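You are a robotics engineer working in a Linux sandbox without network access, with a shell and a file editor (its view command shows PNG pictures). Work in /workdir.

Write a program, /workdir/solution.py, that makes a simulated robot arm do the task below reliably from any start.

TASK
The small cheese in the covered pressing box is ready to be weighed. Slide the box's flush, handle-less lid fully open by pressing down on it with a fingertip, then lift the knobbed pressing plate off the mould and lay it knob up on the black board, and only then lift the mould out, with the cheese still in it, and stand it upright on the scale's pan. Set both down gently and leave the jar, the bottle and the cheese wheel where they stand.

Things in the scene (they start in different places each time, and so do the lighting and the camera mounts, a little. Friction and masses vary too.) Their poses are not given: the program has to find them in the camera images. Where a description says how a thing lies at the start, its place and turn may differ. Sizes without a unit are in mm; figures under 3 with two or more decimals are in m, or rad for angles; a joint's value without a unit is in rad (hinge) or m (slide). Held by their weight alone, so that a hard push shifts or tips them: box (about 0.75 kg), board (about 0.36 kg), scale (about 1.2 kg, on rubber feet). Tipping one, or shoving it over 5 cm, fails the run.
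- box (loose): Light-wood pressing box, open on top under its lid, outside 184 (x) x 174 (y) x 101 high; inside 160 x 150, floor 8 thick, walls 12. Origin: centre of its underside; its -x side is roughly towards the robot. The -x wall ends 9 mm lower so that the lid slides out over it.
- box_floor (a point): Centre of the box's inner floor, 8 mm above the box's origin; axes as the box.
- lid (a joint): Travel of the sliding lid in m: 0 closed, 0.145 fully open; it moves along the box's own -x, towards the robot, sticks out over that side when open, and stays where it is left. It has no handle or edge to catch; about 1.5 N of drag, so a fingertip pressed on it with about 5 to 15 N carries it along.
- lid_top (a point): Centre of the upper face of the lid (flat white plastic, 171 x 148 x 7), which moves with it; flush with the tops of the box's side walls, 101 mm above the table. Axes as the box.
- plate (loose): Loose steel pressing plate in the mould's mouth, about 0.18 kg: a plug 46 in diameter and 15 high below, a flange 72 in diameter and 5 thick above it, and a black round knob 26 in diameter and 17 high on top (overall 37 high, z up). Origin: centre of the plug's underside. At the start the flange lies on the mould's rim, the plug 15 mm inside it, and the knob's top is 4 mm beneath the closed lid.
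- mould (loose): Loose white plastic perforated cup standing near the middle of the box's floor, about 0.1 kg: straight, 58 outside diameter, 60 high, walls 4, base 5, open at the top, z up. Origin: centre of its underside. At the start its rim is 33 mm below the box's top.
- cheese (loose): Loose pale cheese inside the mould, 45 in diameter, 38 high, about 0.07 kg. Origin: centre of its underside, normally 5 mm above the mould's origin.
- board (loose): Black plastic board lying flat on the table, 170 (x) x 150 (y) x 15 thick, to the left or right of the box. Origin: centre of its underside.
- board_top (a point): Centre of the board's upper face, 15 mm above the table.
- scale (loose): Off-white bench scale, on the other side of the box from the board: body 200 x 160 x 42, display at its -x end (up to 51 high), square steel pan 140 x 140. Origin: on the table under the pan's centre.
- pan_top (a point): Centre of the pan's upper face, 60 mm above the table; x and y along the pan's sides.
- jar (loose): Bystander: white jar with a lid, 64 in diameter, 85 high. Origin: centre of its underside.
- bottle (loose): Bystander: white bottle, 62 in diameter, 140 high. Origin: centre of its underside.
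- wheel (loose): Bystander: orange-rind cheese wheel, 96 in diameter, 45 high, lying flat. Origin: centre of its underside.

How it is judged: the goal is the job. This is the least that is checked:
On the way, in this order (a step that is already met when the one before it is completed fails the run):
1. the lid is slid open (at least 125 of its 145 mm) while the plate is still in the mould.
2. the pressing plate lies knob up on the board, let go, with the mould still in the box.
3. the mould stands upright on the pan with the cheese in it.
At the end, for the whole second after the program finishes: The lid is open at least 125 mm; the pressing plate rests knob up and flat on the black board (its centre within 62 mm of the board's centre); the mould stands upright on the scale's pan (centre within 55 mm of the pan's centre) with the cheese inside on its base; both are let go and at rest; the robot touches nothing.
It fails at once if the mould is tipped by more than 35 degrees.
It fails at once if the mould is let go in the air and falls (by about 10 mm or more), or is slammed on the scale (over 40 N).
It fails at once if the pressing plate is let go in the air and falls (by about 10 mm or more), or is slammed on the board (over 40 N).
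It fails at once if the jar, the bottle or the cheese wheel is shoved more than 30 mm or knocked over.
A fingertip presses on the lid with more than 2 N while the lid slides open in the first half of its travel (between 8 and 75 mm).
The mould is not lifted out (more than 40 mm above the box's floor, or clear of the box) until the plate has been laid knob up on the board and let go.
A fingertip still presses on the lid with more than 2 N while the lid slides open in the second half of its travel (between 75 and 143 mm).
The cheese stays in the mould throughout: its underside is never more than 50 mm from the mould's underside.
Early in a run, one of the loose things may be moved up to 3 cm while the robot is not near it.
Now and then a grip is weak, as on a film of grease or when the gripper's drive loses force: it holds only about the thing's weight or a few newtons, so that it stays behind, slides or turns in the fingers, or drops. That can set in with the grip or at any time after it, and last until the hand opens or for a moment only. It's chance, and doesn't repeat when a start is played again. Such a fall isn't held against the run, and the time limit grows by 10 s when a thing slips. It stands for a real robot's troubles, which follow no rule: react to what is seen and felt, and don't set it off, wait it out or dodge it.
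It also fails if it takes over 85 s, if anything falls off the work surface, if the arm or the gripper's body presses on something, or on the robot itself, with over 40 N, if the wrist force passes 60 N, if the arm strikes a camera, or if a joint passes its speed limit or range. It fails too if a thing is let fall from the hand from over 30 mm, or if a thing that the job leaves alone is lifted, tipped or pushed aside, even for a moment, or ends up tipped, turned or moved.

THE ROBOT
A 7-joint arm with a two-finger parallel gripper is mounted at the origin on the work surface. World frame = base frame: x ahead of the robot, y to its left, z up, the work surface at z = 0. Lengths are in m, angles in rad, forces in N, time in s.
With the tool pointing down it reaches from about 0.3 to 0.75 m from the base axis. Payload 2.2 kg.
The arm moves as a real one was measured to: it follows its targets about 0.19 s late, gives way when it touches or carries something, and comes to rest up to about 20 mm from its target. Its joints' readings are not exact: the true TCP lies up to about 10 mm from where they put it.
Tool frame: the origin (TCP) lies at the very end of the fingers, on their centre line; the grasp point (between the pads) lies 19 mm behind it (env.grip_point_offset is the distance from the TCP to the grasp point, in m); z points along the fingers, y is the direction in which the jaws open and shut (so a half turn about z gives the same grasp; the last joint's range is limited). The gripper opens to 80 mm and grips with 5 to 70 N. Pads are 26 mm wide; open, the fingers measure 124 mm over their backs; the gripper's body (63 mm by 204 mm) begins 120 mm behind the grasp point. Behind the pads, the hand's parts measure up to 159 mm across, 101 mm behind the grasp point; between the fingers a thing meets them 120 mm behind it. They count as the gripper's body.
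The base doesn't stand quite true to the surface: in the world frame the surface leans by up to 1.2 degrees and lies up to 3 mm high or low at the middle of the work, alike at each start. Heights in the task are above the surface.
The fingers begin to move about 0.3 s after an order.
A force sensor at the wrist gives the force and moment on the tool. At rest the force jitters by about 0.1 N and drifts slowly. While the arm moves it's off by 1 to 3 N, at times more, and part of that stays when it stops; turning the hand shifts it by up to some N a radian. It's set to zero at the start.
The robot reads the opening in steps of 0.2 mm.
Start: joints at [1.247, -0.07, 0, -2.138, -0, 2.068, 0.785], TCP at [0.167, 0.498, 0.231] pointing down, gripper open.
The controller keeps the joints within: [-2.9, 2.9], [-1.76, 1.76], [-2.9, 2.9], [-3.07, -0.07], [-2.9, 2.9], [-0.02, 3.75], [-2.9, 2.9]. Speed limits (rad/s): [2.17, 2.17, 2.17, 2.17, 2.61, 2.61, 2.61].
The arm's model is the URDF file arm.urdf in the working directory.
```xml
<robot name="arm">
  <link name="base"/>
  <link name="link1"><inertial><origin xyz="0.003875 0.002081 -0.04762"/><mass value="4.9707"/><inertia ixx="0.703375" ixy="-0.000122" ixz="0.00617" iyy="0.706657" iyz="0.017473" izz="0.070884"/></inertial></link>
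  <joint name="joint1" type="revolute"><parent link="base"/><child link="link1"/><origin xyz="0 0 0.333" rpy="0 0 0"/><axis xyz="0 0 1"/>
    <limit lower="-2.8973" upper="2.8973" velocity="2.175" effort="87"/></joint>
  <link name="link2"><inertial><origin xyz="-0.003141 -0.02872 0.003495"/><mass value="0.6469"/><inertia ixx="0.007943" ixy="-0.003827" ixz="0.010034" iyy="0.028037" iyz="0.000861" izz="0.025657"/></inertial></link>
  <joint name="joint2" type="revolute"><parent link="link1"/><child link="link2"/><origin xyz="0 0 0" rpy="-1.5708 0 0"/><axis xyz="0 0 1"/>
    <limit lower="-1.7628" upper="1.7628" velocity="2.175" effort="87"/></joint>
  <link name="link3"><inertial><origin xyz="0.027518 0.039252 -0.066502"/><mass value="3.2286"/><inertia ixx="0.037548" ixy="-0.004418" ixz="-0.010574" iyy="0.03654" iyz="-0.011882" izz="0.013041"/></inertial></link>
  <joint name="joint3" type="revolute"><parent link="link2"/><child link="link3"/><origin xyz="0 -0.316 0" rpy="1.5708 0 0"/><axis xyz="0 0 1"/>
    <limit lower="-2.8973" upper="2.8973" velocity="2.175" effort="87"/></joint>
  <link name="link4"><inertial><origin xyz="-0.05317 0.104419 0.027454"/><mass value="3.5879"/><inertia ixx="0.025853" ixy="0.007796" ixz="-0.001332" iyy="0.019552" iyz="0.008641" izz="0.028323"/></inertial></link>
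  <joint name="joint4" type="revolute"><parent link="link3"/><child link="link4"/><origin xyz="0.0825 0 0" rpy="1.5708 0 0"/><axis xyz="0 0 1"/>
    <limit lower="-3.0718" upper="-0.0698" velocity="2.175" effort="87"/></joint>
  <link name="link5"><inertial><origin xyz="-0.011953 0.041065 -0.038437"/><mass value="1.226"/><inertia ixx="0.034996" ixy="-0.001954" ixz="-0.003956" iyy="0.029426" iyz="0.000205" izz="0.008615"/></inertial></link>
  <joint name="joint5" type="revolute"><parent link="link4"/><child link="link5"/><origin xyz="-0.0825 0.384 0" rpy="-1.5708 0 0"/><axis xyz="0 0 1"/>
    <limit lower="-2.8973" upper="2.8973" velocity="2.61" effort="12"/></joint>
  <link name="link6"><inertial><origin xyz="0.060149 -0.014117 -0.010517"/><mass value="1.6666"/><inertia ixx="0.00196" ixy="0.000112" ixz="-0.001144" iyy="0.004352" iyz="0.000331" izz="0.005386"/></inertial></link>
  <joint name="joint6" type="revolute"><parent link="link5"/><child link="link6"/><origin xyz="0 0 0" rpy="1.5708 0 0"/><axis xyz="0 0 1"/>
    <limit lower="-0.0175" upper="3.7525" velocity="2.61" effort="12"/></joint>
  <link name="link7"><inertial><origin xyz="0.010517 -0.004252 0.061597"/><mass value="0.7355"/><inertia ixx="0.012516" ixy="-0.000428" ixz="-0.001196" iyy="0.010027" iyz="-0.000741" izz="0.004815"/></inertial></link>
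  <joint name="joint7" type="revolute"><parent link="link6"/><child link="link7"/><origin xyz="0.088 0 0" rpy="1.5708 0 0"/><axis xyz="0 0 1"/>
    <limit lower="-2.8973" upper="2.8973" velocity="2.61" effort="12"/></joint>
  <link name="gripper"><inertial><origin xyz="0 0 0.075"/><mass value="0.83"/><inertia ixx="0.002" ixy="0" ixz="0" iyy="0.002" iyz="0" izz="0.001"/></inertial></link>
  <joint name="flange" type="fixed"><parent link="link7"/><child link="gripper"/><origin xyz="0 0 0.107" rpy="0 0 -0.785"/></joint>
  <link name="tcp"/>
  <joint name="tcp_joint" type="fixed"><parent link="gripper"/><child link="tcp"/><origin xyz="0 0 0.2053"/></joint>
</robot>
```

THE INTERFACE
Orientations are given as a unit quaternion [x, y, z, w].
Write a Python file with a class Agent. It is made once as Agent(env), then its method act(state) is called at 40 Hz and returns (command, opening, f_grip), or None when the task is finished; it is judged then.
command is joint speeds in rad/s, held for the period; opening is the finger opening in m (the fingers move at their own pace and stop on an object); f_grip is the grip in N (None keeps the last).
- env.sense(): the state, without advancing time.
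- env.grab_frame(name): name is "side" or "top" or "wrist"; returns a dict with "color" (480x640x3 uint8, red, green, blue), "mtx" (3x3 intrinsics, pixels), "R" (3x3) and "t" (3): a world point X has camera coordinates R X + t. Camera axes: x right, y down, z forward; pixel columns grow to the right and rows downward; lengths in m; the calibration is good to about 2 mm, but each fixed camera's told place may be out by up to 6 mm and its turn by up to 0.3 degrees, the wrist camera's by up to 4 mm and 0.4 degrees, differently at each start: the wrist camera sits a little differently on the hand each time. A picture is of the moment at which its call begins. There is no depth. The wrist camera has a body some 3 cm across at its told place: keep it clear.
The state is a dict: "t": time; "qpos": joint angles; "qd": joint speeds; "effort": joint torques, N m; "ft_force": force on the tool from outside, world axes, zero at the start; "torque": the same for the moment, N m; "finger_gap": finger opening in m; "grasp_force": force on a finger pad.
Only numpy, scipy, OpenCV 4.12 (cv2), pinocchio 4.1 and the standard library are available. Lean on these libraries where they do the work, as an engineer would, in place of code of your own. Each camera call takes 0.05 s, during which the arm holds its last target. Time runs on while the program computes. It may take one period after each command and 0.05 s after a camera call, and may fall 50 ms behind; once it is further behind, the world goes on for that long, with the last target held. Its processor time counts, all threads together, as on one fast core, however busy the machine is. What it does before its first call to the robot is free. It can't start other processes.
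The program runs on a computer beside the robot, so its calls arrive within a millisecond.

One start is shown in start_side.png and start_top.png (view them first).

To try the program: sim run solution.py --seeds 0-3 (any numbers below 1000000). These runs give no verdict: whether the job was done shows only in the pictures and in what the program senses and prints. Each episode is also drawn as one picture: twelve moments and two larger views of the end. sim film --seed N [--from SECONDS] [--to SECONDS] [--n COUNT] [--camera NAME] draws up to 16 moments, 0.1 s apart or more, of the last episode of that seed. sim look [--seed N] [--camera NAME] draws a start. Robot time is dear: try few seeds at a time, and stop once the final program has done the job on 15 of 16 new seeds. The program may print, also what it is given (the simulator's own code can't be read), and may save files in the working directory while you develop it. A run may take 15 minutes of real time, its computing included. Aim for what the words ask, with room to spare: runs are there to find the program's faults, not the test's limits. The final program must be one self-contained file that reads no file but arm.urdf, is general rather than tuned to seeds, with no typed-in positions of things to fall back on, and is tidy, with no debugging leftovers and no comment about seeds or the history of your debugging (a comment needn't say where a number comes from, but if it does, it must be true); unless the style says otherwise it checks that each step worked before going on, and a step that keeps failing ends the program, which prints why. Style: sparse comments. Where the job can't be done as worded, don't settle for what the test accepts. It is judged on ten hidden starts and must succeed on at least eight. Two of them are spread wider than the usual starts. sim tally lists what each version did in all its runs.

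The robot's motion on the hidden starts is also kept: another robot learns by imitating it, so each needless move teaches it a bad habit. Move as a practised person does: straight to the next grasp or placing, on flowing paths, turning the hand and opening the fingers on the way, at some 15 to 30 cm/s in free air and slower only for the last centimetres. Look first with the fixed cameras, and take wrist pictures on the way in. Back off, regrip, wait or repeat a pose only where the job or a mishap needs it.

View /workdir/start_side.png

View /workdir/start_top.png

```bash
cd /workdir; ls -la; sim --help; sim run --help; sim look --help; sim film --help; nproc; which python python3; python3 -c "import cv2, pinocchio, scipy; print(cv2.__version__)"; python3 -c "import matplotlib"
```

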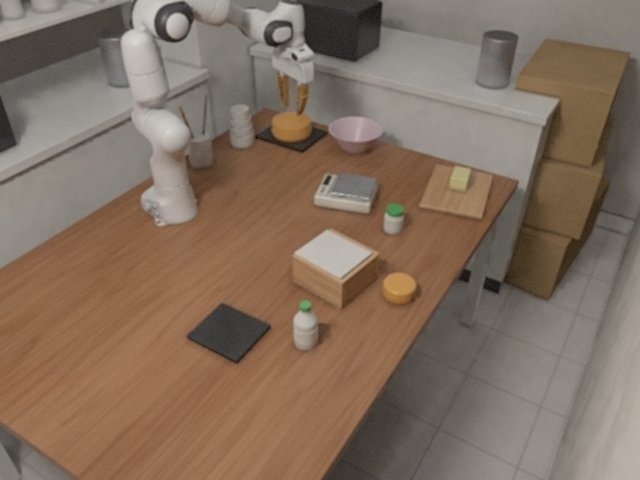

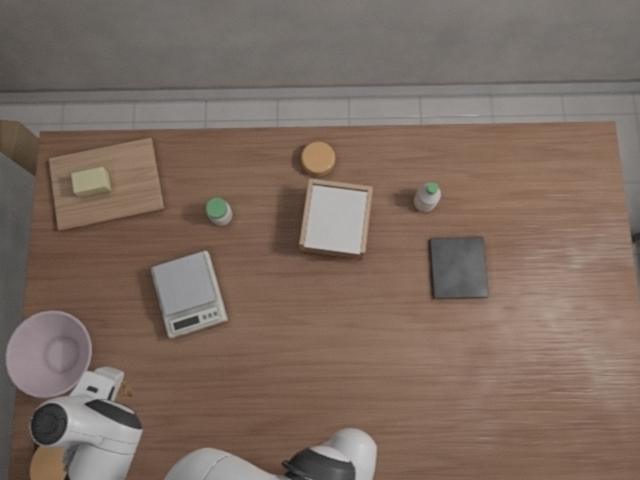

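```text
total 744
drwxr-xr-x  3 agent agent   4096 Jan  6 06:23 .
drwxr-xr-x 23 root  root    4096 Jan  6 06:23 ..
-rw-r--r--  1 agent agent   3568 Jan  1  1970 arm.urdf
drwxr-xr-x  2 agent agent   4096 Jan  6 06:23 pics
-rw-r--r--  1 agent agent 390532 Jan  1  1970 start_side.png
-rw-r--r--  1 agent agent 349841 Jan  1  1970 start_top.png
usage: sim [-h] {run,look,film,tally} ...

positional arguments:
  {run,look,film,tally}

options:
  -h, --help            show this help message and exit
usage: sim run [-h] [--seeds SEEDS] [--film] program

positional arguments:
  program

options:
  -h, --help     show this help message and exit
  --seeds SEEDS
  --film
usage: sim look [-h] [--seed SEED] [--camera CAMERA]

options:
  -h, --help       show this help message and exit
  --seed SEED
  --camera CAMERA
usage: sim film [-h] [--seed SEED] [--from START] [--to STOP] [--n N]
                [--camera CAMERA]

options:
  -h, --help       show this help message and exit
  --seed SEED
  --from START
  --to STOP
  --n N
  --camera CAMERA
4
/bin/python
/bin/python3
4.12.0
Traceback (most recent call last):
  File "<string>", line 1, in <module>
    import matplotlib
ModuleNotFoundError: No module named 'matplotlib'
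```

```bash
cd /workdir; for s in 0 1 2 3; do sim look --seed $s; done; sim look --seed 0 --camera wrist; ls pics; sim tally
```

```text
picture: /workdir/pics/look_1.png
picture: /workdir/pics/look_2.png
picture: /workdir/pics/look_3.png
picture: /workdir/pics/look_4.png
picture: /workdir/pics/look_5.png
look_1.png
look_2.png
look_3.png
look_4.png
look_5.png
no runs yet
```

View /workdir/pics/look_1.png

View /workdir/pics/look_2.png

View /workdir/pics/look_5.png

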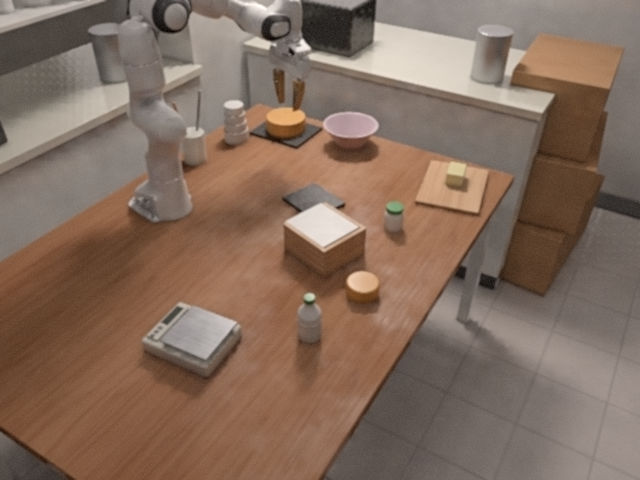

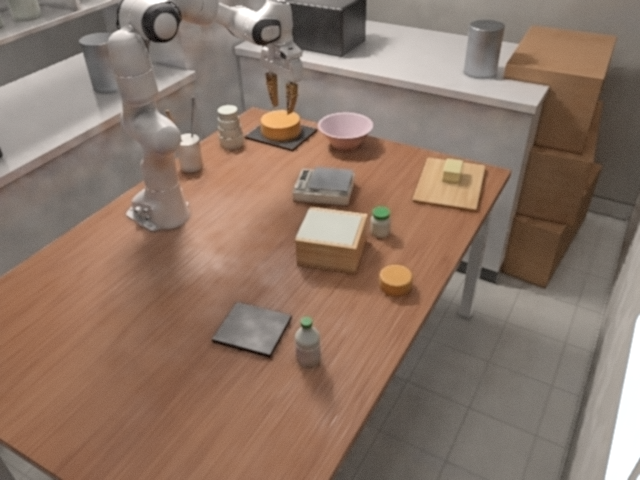

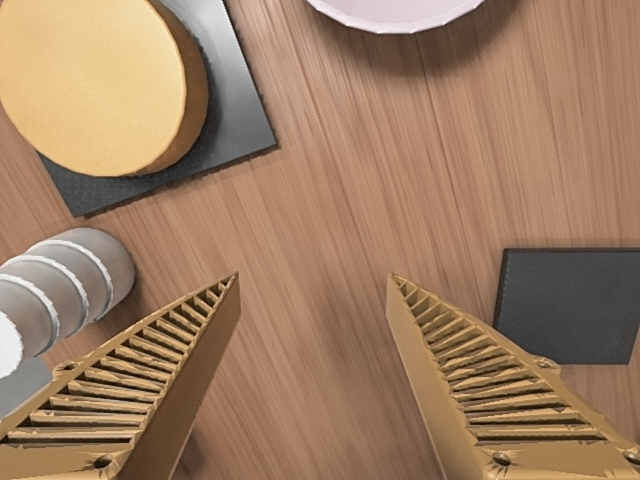

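```bash
cd /workdir; mkdir -p data dev; cat > dev/grab.py <<'E'
import pickle, time, numpy as np, os
class Agent:
    def __init__(s, env):
        s.env=env
        print([a for a in dir(env) if not a.startswith('_')], env.grip_point_offset)
    def act(s, st):
        d={n:s.env.grab_frame(n) for n in ('top','side','wrist')}
        d['st']=st
        pickle.dump(d,open('/workdir/data/start_%d.pkl'%time.time_ns(),'wb'))
        np.set_printoptions(precision=4,suppress=True)
        for n in ('top','side','wrist'):
            f=d[n]; print(n,f['mtx'][[0,1,0,1],[0,1,2,2]],-f['R'].T@f['t'],f['R'][2])
        print(st)
        return None
E
time sim run dev/grab.py --seeds 0-11 | cut -c1-400 | head -120; ls data
```

```text
seed 0: ran (1.45 s)
  peaks (forces smoothed over 0.04 s; joint_speed as a share of its limit): {'wrist_N': 0.03, 'joint_speed': 0.0}
  printed:
    ['Unreachable', 'grab_frame', 'grip_point_offset', 'sense'] 0.0189
    top [611.9959 611.9959 317.9875 234.4175] [ 0.2333 -0.0026  1.6851] [ 0.2239  0.0115 -0.9746]
    side [576.3958 576.3958 324.3567 242.4466] [ 1.283  -1.1584  1.1203] [-0.4001  0.6896 -0.6036]
    wrist [365.25   365.25   322.154  237.7139] [0.1985 0.5731 0.413 ] [-0.0897 -0.2652 -0.96  ]
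    {'t': 0.0, 'qpos': array([ 1.247 , -0.0653,  0.    , -2.1385, -0.    ,  2.0677,  0.785 ]), 'qd': array([-0.0009, -0.0006, -0.0007, -0.0004,  0.0004,  0.0012,  0.0002]), 'effort': array([ -0.1424, -28.995 ,  -0.2087,  23.0995,   0.5591,   2.51  ,
             0.0807]), 'ft_force': array([0., 0., 0.]), 'torque': array([-0.003 , -0.0019, -0.0045]), 'grasp_force': 0.0, 'finger_gap': 0.080522}
seed 1: ran (1.45 s)
  peaks (forces smoothed over 0.04 s; joint_speed as a share of its limit): {'wrist_N': 0.03, 'joint_speed': 0.0}
  printed:
    ['Unreachable', 'grab_frame', 'grip_point_offset', 'sense'] 0.0189
    top [611.9959 611.9959 317.9875 234.4175] [0.2158 0.0076 1.7063] [ 0.2288  0.0156 -0.9733]
    side [576.3958 576.3958 324.3567 242.4466] [ 1.2825 -1.1442  1.1349] [-0.3975  0.6843 -0.6113]
    wrist [365.25   365.25   322.154  237.7139] [0.1985 0.5731 0.413 ] [-0.0897 -0.2652 -0.96  ]
    {'t': 0.0, 'qpos': array([ 1.247 , -0.0652,  0.    , -2.1385,  0.    ,  2.0677,  0.785 ]), 'qd': array([-0.0007, -0.0002,  0.0012,  0.0005,  0.0006,  0.0005,  0.0004]), 'effort': array([ -0.141 , -28.9848,  -0.2038,  23.1116,   0.5682,   2.5139,
             0.0805]), 'ft_force': array([0., 0., 0.]), 'torque': array([ 0.0044, -0.0101,  0.003 ]), 'grasp_force': 0.0, 'finger_gap': 0.080522}
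seed 2: ran (1.45 s)
  peaks (forces smoothed over 0.04 s; joint_speed as a share of its limit): {'wrist_N': 0.03, 'joint_speed': 0.0}
  printed:
    ['Unreachable', 'grab_frame', 'grip_point_offset', 'sense'] 0.0189
    top [611.9959 611.9959 317.9875 234.4175] [0.2273 0.0245 1.7119] [ 0.227  -0.0035 -0.9739]
    side [576.3958 576.3958 324.3567 242.4466] [ 1.2788 -1.1406  1.1568] [-0.3887  0.6738 -0.6284]
    wrist [365.25   365.25   322.154  237.7139] [0.1985 0.5731 0.413 ] [-0.0897 -0.2652 -0.96  ]
    {'t': 0.0, 'qpos': array([ 1.247 , -0.0652,  0.    , -2.1385, -0.    ,  2.0678,  0.785 ]), 'qd': array([ 0.0007,  0.0001,  0.0007, -0.001 ,  0.0004, -0.    ,  0.0001]), 'effort': array([ -0.1426, -28.9942,  -0.219 ,  23.0994,   0.5619,   2.5107,
             0.0697]), 'ft_force': array([0., 0., 0.]), 'torque': array([ 0.0011,  0.0058, -0.0031]), 'grasp_force': 0.0, 'finger_gap': 0.080522}
seed 3: ran (1.45 s)
  peaks (forces smoothed over 0.04 s; joint_speed as a share of its limit): {'wrist_N': 0.03, 'joint_speed': 0.0}
  printed:
    ['Unreachable', 'grab_frame', 'grip_point_offset', 'sense'] 0.0189
    top [611.9959 611.9959 317.9875 234.4175] [0.2403 0.0077 1.7125] [ 0.2053  0.0198 -0.9785]
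    side [576.3958 576.3958 324.3567 242.4466] [ 1.2625 -1.1345  1.1214] [-0.3998  0.6826 -0.6117]
    wrist [365.25   365.25   322.154  237.7139] [0.1985 0.5731 0.413 ] [-0.0897 -0.2652 -0.96  ]
    {'t': 0.0, 'qpos': array([ 1.247 , -0.0652, -0.    , -2.1385,  0.0001,  2.0677,  0.785 ]), 'qd': array([ 0.0002,  0.0003, -0.0001, -0.0008, -0.    , -0.0008,  0.    ]), 'effort': array([ -0.1323, -28.9898,  -0.2137,  23.0901,   0.5616,   2.5166,
             0.0827]), 'ft_force': array([0., 0., 0.]), 'torque': array([-0.0029, -0.0041, -0.0062]), 'grasp_force': 0.0, 'finger_gap': 0.080522}
seed 4: ran (1.45 s)
  peaks (forces smoothed over 0.04 s; joint_speed as a share of its limit): {'wrist_N': 0.03, 'joint_speed': 0.0}
  printed:
    ['Unreachable', 'grab_frame', 'grip_point_offset', 'sense'] 0.0189
    top [611.9959 611.9959 317.9875 234.4175] [ 0.2169 -0.0055  1.7095] [ 0.229   0.0239 -0.9731]
    side [576.3958 576.3958 324.3567 242.4466] [ 1.2982 -1.1716  1.1491] [-0.4174  0.679  -0.6039]
    wrist [365.25   365.25   322.154  237.7139] [0.1985 0.5731 0.413 ] [-0.0897 -0.2652 -0.96  ]
    {'t': 0.0, 'qpos': array([ 1.247 , -0.0652,  0.    , -2.1385,  0.    ,  2.0677,  0.7849]), 'qd': array([-0.0002, -0.0006, -0.0003, -0.0001,  0.0003, -0.0004,  0.    ]), 'effort': array([ -0.1389, -29.0024,  -0.2174,  23.1013,   0.557 ,   2.5241,
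             0.0672]), 'ft_force': array([0., 0., 0.]), 'torque': array([ 0.0116, -0.0083,  0.0124]), 'grasp_force': 0.0, 'finger_gap': 0.080522}
seed 5: ran (1.45 s)
  peaks (forces smoothed over 0.04 s; joint_speed as a share of its limit): {'wrist_N': 0.03, 'joint_speed': 0.0}
  printed:
    ['Unreachable', 'grab_frame', 'grip_point_offset', 'sense'] 0.0189
    top [611.9959 611.9959 317.9875 234.4175] [0.2258 0.0196 1.6976] [ 0.2214  0.     -0.9752]
    side [576.3958 576.3958 324.3567 242.4466] [ 1.2656 -1.1476  1.1404] [-0.3978  0.6887 -0.6061]
    wrist [365.25   365.25   322.154  237.7139] [0.1985 0.5731 0.413 ] [-0.0897 -0.2652 -0.96  ]
    {'t': 0.0, 'qpos': array([ 1.247 , -0.0653,  0.    , -2.1385,  0.    ,  2.0677,  0.7849]), 'qd': array([-0.0004, -0.001 ,  0.0004, -0.0004,  0.0004, -0.0014, -0.0005]), 'effort': array([ -0.1347, -29.0049,  -0.2081,  23.0854,   0.5551,   2.5082,
             0.0849]), 'ft_force': array([0., 0., 0.]), 'torque': array([-0.001 ,  0.0026,  0.0042]), 'grasp_force': 0.0, 'finger_gap': 0.080522}
seed 6: ran (1.45 s)
  peaks (forces smoothed over 0.04 s; joint_speed as a share of its limit): {'wrist_N': 0.03, 'joint_speed': 0.0}
  printed:
    ['Unreachable', 'grab_frame', 'grip_point_offset', 'sense'] 0.0189
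    top [611.9959 611.9959 317.9875 234.4175] [ 0.253  -0.0064  1.6996] [ 0.2134  0.0117 -0.9769]
    side [576.3958 576.3958 324.3567 242.4466] [ 1.2831 -1.158   1.1336] [-0.4067  0.6872 -0.602 ]
    wrist [365.25   365.25   322.154  237.7139] [0.1985 0.5731 0.413 ] [-0.0897 -0.2652 -0.96  ]
    {'t': 0.0, 'qpos': array([ 1.247 , -0.0653,  0.    , -2.1385, -0.    ,  2.0678,  0.785 ]), 'qd': array([ 0.0001, -0.0007, -0.0002, -0.0001,  0.0002, -0.0005,  0.0001]), 'effort': array([ -0.1303, -28.9854,  -0.2082,  23.1013,   0.5506,   2.5159,
             0.0734]), 'ft_force': array([0., 0., 0.]), 'torque': array([0.0051, 0.0018, 0.0024]), 'grasp_force': 0.0, 'finger_gap': 0.080522}
seed 7: ran (1.45 s)
  peaks (forces smoothed over 0.04 s; joint_speed as a share of its limit): {'wrist_N': 0.03, 'joint_speed': 0.0}
  printed:
    ['Unreachable', 'grab_frame', 'grip_point_offset', 'sense'] 0.0189
    top [611.9959 611.9959 317.9875 234.4175] [ 0.2126 -0.0016  1.6902] [ 0.2337  0.0254 -0.972 ]
    side [576.3958 576.3958 324.3567 242.4466] [ 1.2645 -1.1629  1.1407] [-0.3939  0.6856 -0.6122]
    wrist [365.25   365.25   322.154  237.7139] [0.1985 0.5731 0.413 ] [-0.0897 -0.2652 -0.96  ]
    {'t': 0.0, 'qpos': array([ 1.247 , -0.0652,  0.    , -2.1385,  0.    ,  2.0677,  0.785 ]), 'qd': array([ 0.0001, -0.0001,  0.0009, -0.0009,  0.0003,  0.0001, -0.0003]), 'effort': array([ -0.1215, -29.0012,  -0.2252,  23.1107,   0.5562,   2.4991,
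             0.0815]), 'ft_force': array([0., 0., 0.]), 'torque': array([-0.0062,  0.0042,  0.0113]), 'grasp_force': 0.0, 'finger_gap': 0.080522}
seed 8: ran (1.45 s)
  peaks (forces smoothed over 0.04 s; joint_speed as a share of its limit): {'wrist_N': 0.03, 'joint_speed': 0.0}
  printed:
    ['Unreachable', 'grab_frame', 'grip_point_offset', 'sense'] 0.0189
    top [611.9959 611.9959 317.9875 234.4175] [0.2478 0.0162 1.7023] [ 0.2131 -0.004  -0.977 ]
    side [576.3958 576.3958 324.3567 242.4466] [ 1.2976 -1.1572  1.1589] [-0.4033  0.682  -0.6101]
    wrist [365.25   365.25   322.154  237.7139] [0.1985 0.5731 0.413 ] [-0.0897 -0.2652 -0.96  ]
    {'t': 0.0, 'qpos': array([ 1.247 , -0.0652, -0.    , -2.1385,  0.    ,  2.0678,  0.785 ]), 'qd': array([ 0.0001, -0.0002,  0.0002, -0.0001,  0.0002, -0.0009, -0.0008]), 'effort': array([ -0.1218, -29.0036,  -0.2156,  23.0889,   0.5639,   2.5117,
             0.0719]), 'ft_force': array([0., 0., 0.]), 'torque': array([-0.0013,  0.0068, -0.0073]), 'grasp_force': 0.0, 'finger_gap': 0.080522}
seed 9: ran (1.45 s)
  peaks (forces smoothed over 0.04 s; joint_speed as a share of its limit): {'wrist_N': 0.03, 'joint_speed': 0.0}
  printed:
    ['Unreachable', 'grab_frame', 'grip_point_offset', 'sense'] 0.0189
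    top [611.9959 611.9959 317.9875 234.4175] [0.2262 0.0069 1.711 ] [ 0.2299  0.0097 -0.9732]
    side [576.3958 576.3958 324.3567 242.4466] [ 1.2961 -1.1421  1.1432] [-0.4034  0.6813 -0.6109]
    wrist [365.25   365.25   322.154  237.7139] [0.1985 0.5731 0.413 ] [-0.0897 -0.2652 -0.96  ]
    {'t': 0.0, 'qpos': array([ 1.247 , -0.0653,  0.0001, -2.1384, -0.    ,  2.0677,  0.785 ]), 'qd': array([-0.0002, -0.0003,  0.0003, -0.0008, -0.    , -0.0001,  0.0002]), 'effort': array([ -0.1472, -29.0032,  -0.2003,  23.1019,   0.5544,   2.504 ,
             0.0661]), 'ft_force': array([0., 0., 0.]), 'torque': array([ 0.0024,  0.0071, -0.0004]), 'grasp_force': 0.0, 'finger_gap': 0.080522}
seed 10: ran (1.45 s)
  peaks (forces smoothed over 0.04 s; joint_speed as a share of its limit): {'wrist_N': 0.03, 'joint_speed': 0.0}
  printed:
    ['Unreachable', 'grab_frame', 'grip_point_offset', 'sense'] 0.0189
    top [611.9959 611.9959 317.9875 234.4175] [ 0.2527 -0.0022  1.7165] [ 0.1966  0.0099 -0.9804]
    side [576.3958 576.3958 324.3567 242.4466] [ 1.3001 -1.14    1.1596] [-0.406   0.6776 -0.6132]
    wrist [365.25   365.25   322.154  237.7139] [0.1985 0.5731 0.413 ] [-0.0897 -0.2652 -0.96  ]
    {'t': 0.0, 'qpos': array([ 1.247 , -0.0652,  0.    , -2.1385,  0.    ,  2.0677,  0.785 ]), 'qd': array([ 0.0007, -0.0005,  0.0004, -0.0003, -0.    , -0.0007, -0.0004]), 'effort': array([ -0.1307, -28.9823,  -0.212 ,  23.0896,   0.5666,   2.5149,
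             0.0661]), 'ft_force': array([0., 0., 0.]), 'torque': array([ 0.0071, -0.0072,  0.0058]), 'grasp_force': 0.0, 'finger_gap': 0.080522}
seed 11: ran (1.45 s)
  peaks (forces smoothed over 0.04 s; joint_speed as a share of its limit): {'wrist_N': 0.03, 'joint_speed': 0.0}
  printed:
    ['Unreachable', 'grab_frame', 'grip_point_offset', 'sense'] 0.0189
    top [611.9959 611.9959 317.9875 234.4175] [ 0.2228 -0.0007  1.7168] [ 0.2217  0.0231 -0.9748]
    side [576.3958 576.3958 324.3567 242.4466] [ 1.2897 -1.161   1.1628] [-0.4064  0.6809 -0.6092]
    wrist [365.25   365.25   322.154  237.7139] [0.1985 0.5731 0.413 ] [-0.0897 -0.2652 -0.96  ]
    {'t': 0.0, 'qpos': array([ 1.247 , -0.0652, -0.    , -2.1386,  0.    ,  2.0678,  0.785 ]), 'qd': array([-0.0008, -0.001 , -0.    , -0.0006, -0.0001, -0.0007, -0.0007]), 'effort': array([ -0.1227, -28.9905,  -0.2318,  23.1061,   0.5481,   2.4986,
             0.0762]), 'ft_force': array([0., 0., 0.]), 'torque': array([ 0.0014, -0.0105, -0.0072]), 'grasp_force': 0.0, 'finger_gap': 0.080522}
12 run
start_1799216680237597559.pkl
start_1799216680410921461.pkl
start_1799216680590749290.pkl
start_1799216680994163474.pkl
start_1799216687996199690.pkl
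start_1799216688817929503.pkl
start_1799216688828046461.pkl
start_1799216689680990661.pkl
start_1799216696368306661.pkl
start_1799216696879486170.pkl
start_1799216697505346520.pkl
start_1799216698307506435.pkl

real	0m25.144s
user	0m0.069s
sys	0m0.023s
```

```bash
cd /workdir; cat > dev/sheet.py <<'E'
import pickle,glob,cv2,numpy as np
D=[pickle.load(open(f,'rb')) for f in sorted(glob.glob('data/start_*.pkl'))]
for n,sl in (('top',np.s_[90:420,80:560]),('side',np.s_[110:440,60:540])):
    ims=[cv2.putText(np.ascontiguousarray(d[n]['color'][sl][...,::-1]),str(i),(5,20),0,.7,(0,255,255),2) for i,d in enumerate(D)]
    cv2.imwrite(f'pics/sheet_{n}.png',np.vstack([np.hstack(ims[i:i+4]) for i in range(0,12,4)]))
E
python3 dev/sheet.py
```

View /workdir/pics/sheet_top.png

View /workdir/pics/sheet_side.png

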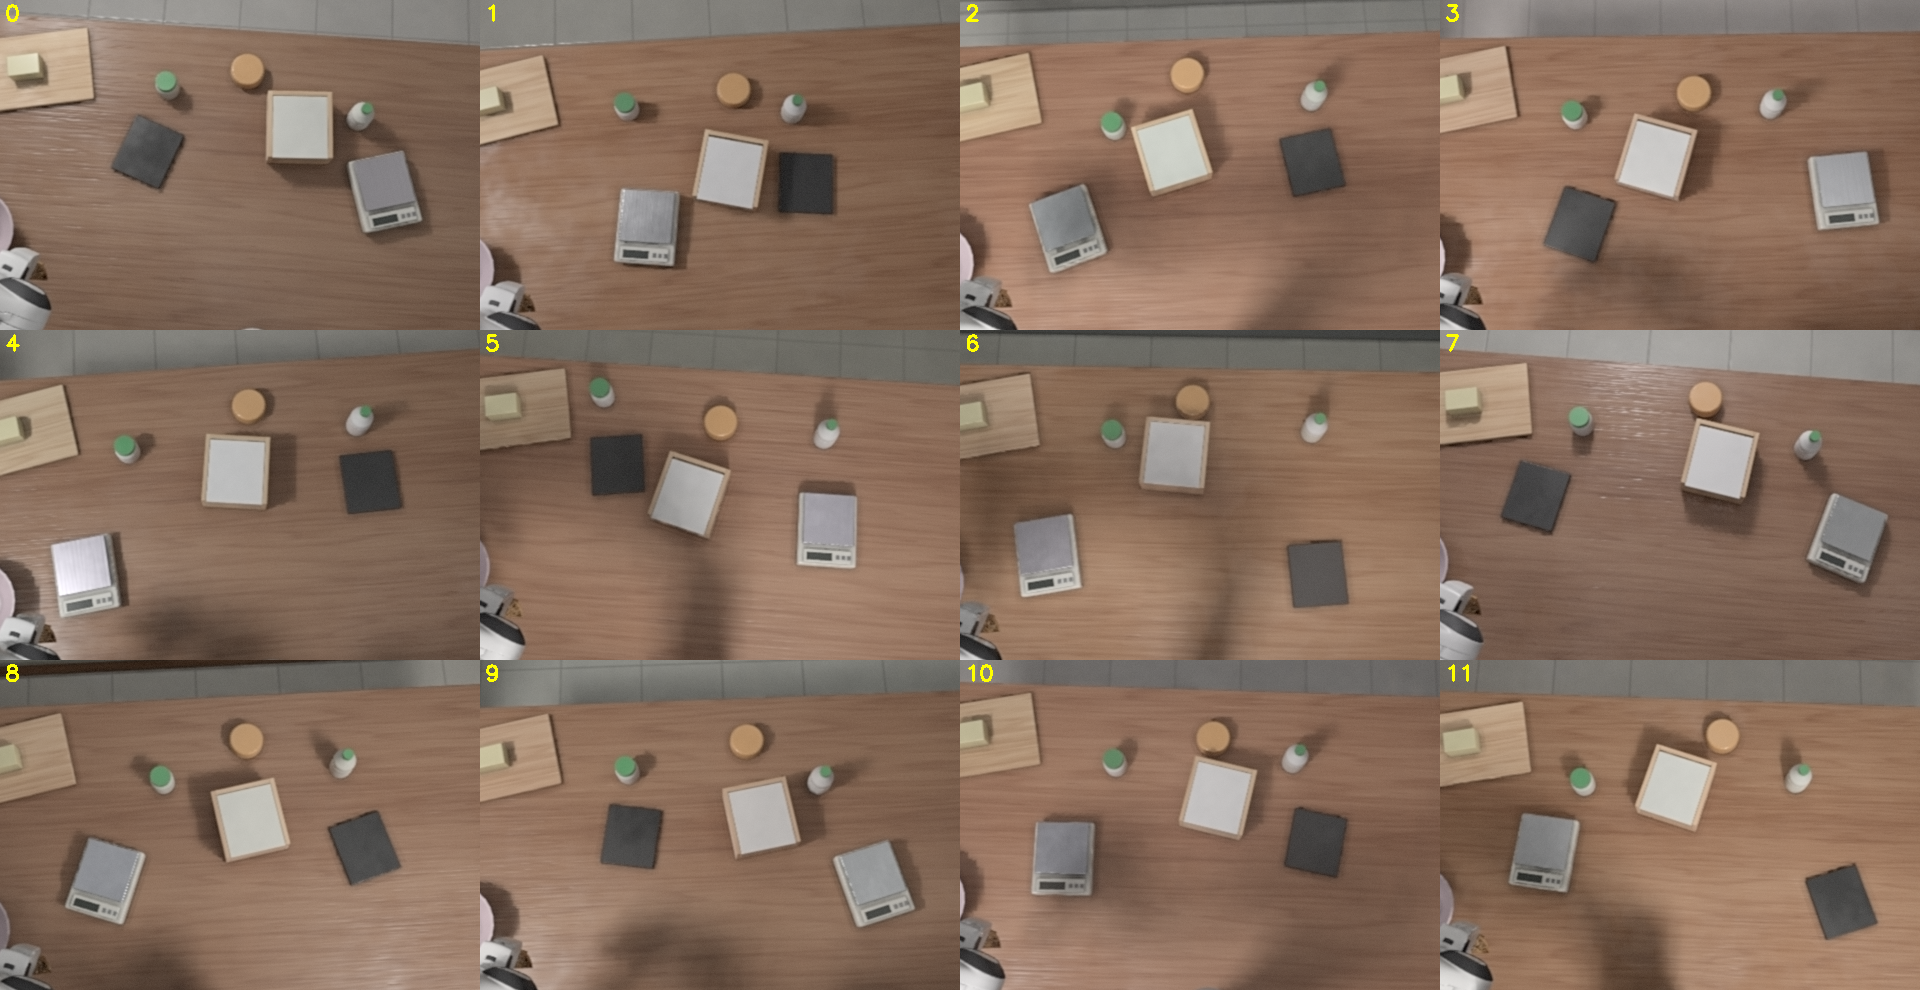

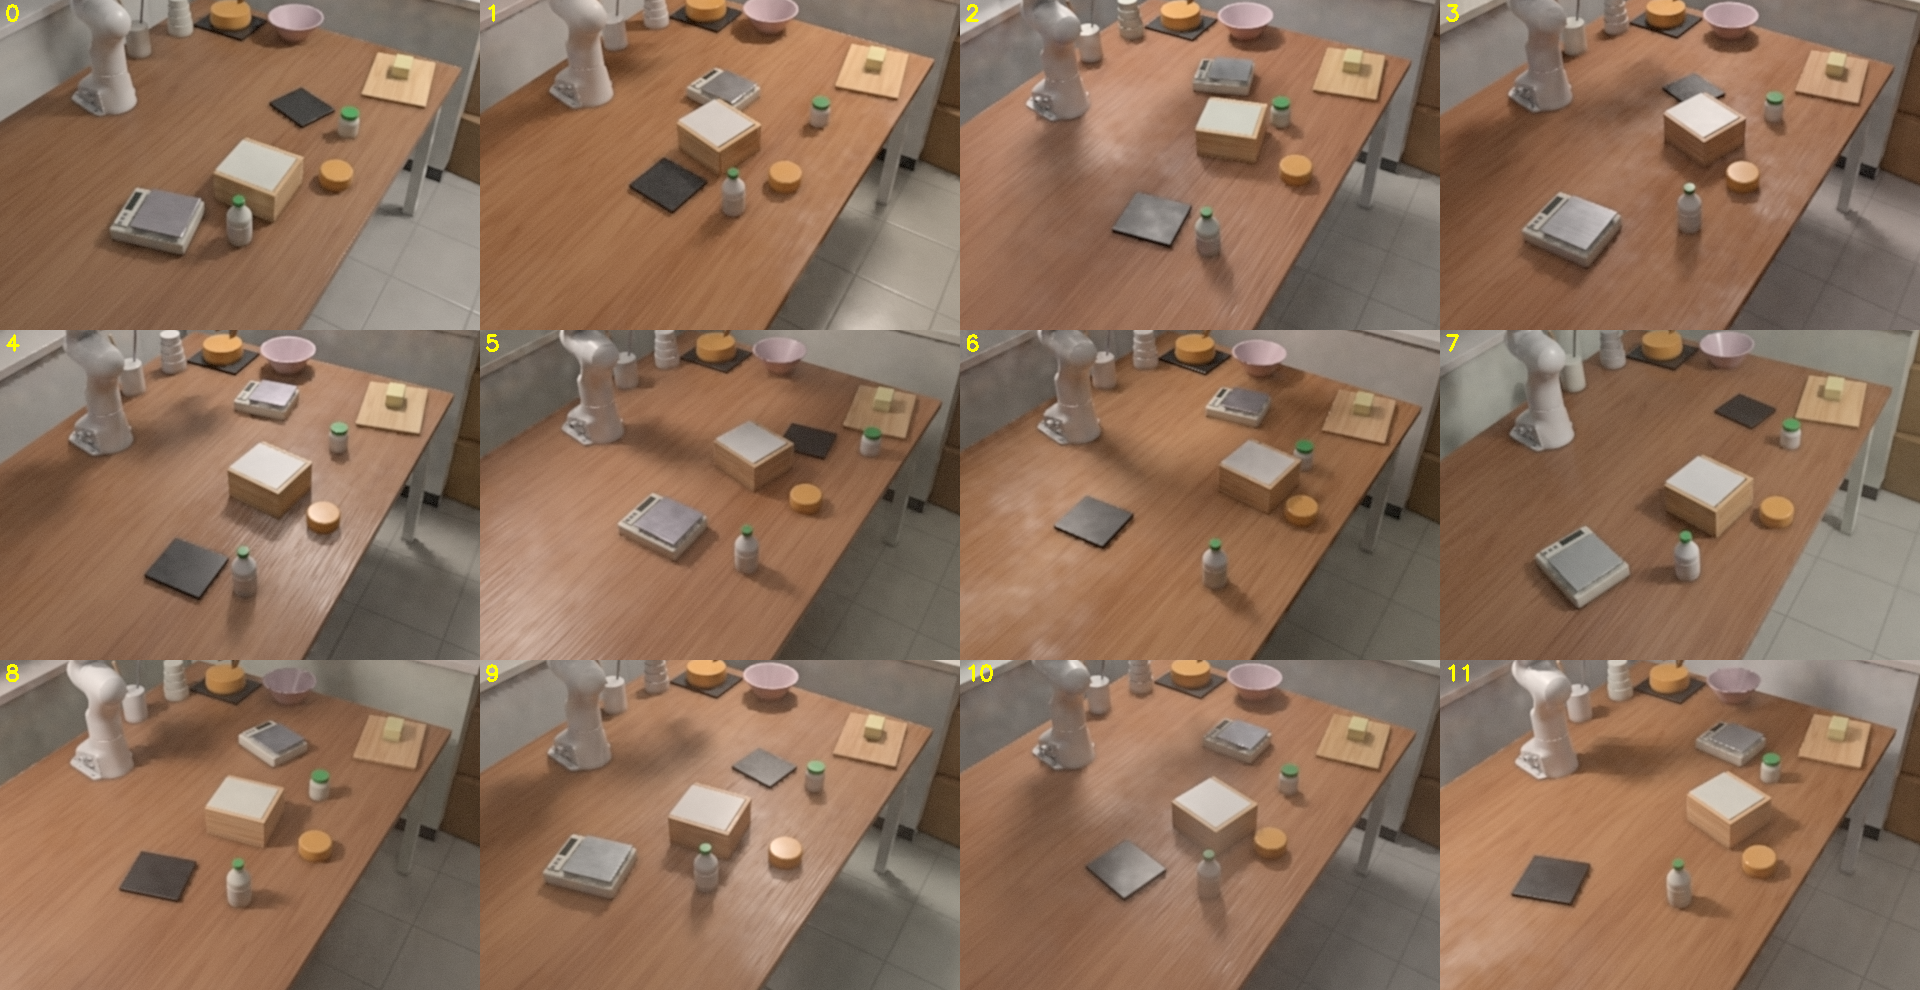

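```bash
cd /workdir; cat > dev/top.py <<'E'
import pickle,glob,cv2,numpy as np,time
def plane_view(f,z,x0,y0,nx,ny,res,img=None):
    A=np.array([[res,0,x0],[0,res,y0],[0,0,z]])
    M=f['R']@A; M[:,2]+=f['t']
    return cv2.warpPerspective(f['color'] if img is None else img,f['mtx']@M,(nx,ny),flags=cv2.INTER_LINEAR|cv2.WARP_INVERSE_MAP)
if __name__=='__main__':
    D=[pickle.load(open(f,'rb')) for f in sorted(glob.glob('data/start_*.pkl'))]
    ims=[]
    for d in D:
        c=plane_view(d['top'],.05,.15,-.6,240,400,.003).astype(np.float32)
        w=(c[...,0]-c[...,2])/(c[...,0]+c[...,2]+10)
        ims.append(np.clip(w*700+40,0,255).astype(np.uint8))
    cv2.imwrite('pics/t.png',np.vstack([np.hstack(ims[:6]),np.hstack(ims[6:])]))
    z=[cv2.resize(plane_view(D[i]['top'],.05,.25,-.5,500,1000,.001)[...,::-1],None,fx=1,fy=1) for i in (0,4,6)]
    cv2.imwrite('pics/t2.png',np.hstack(z))
E
python3 dev/top.py
```

View /workdir/pics/t.png

View /workdir/pics/t2.png

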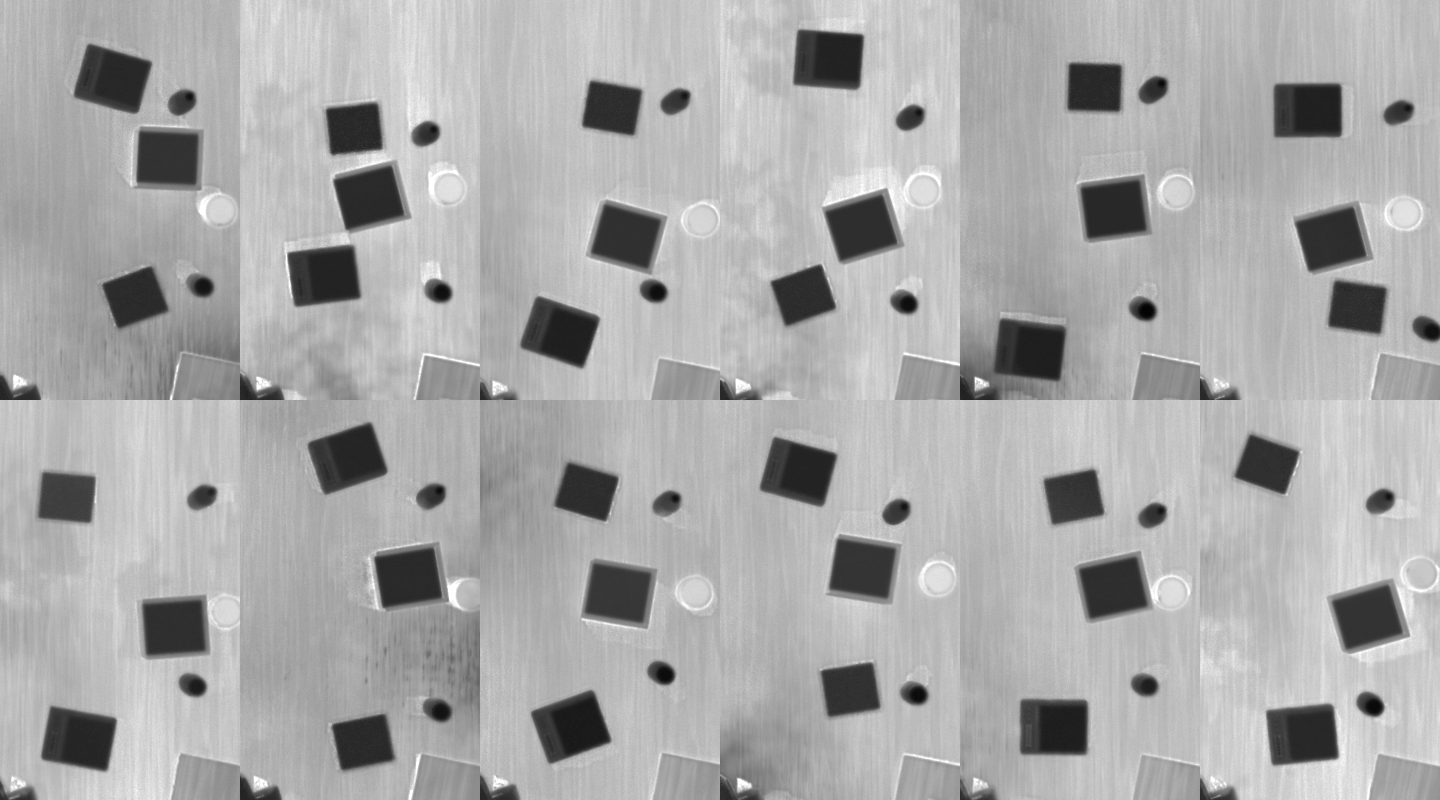

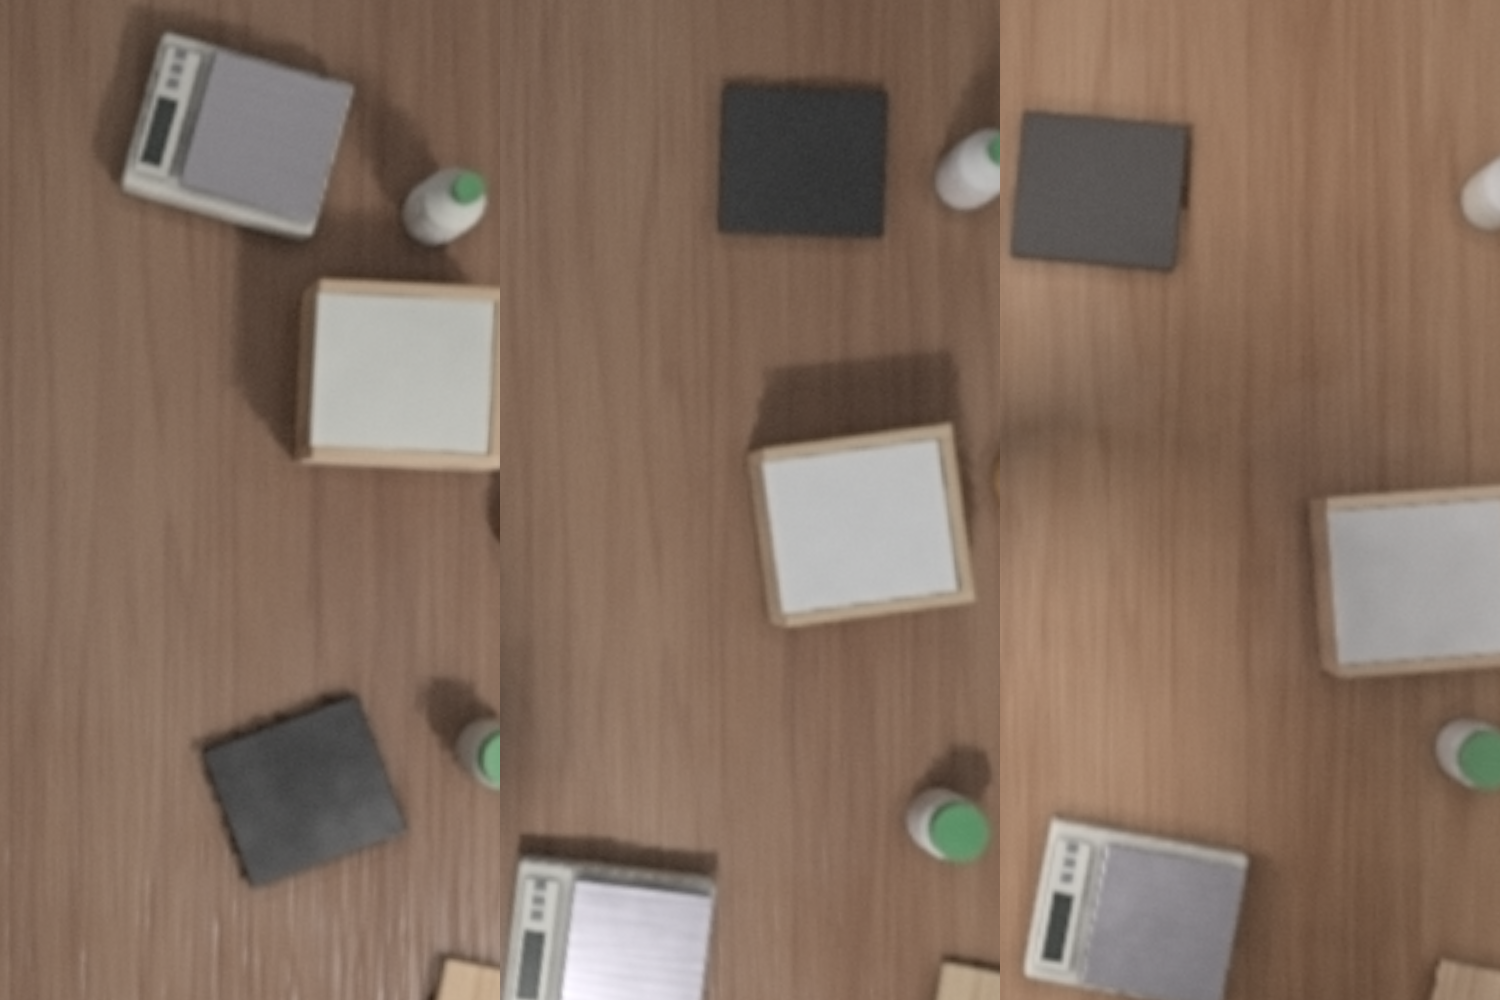

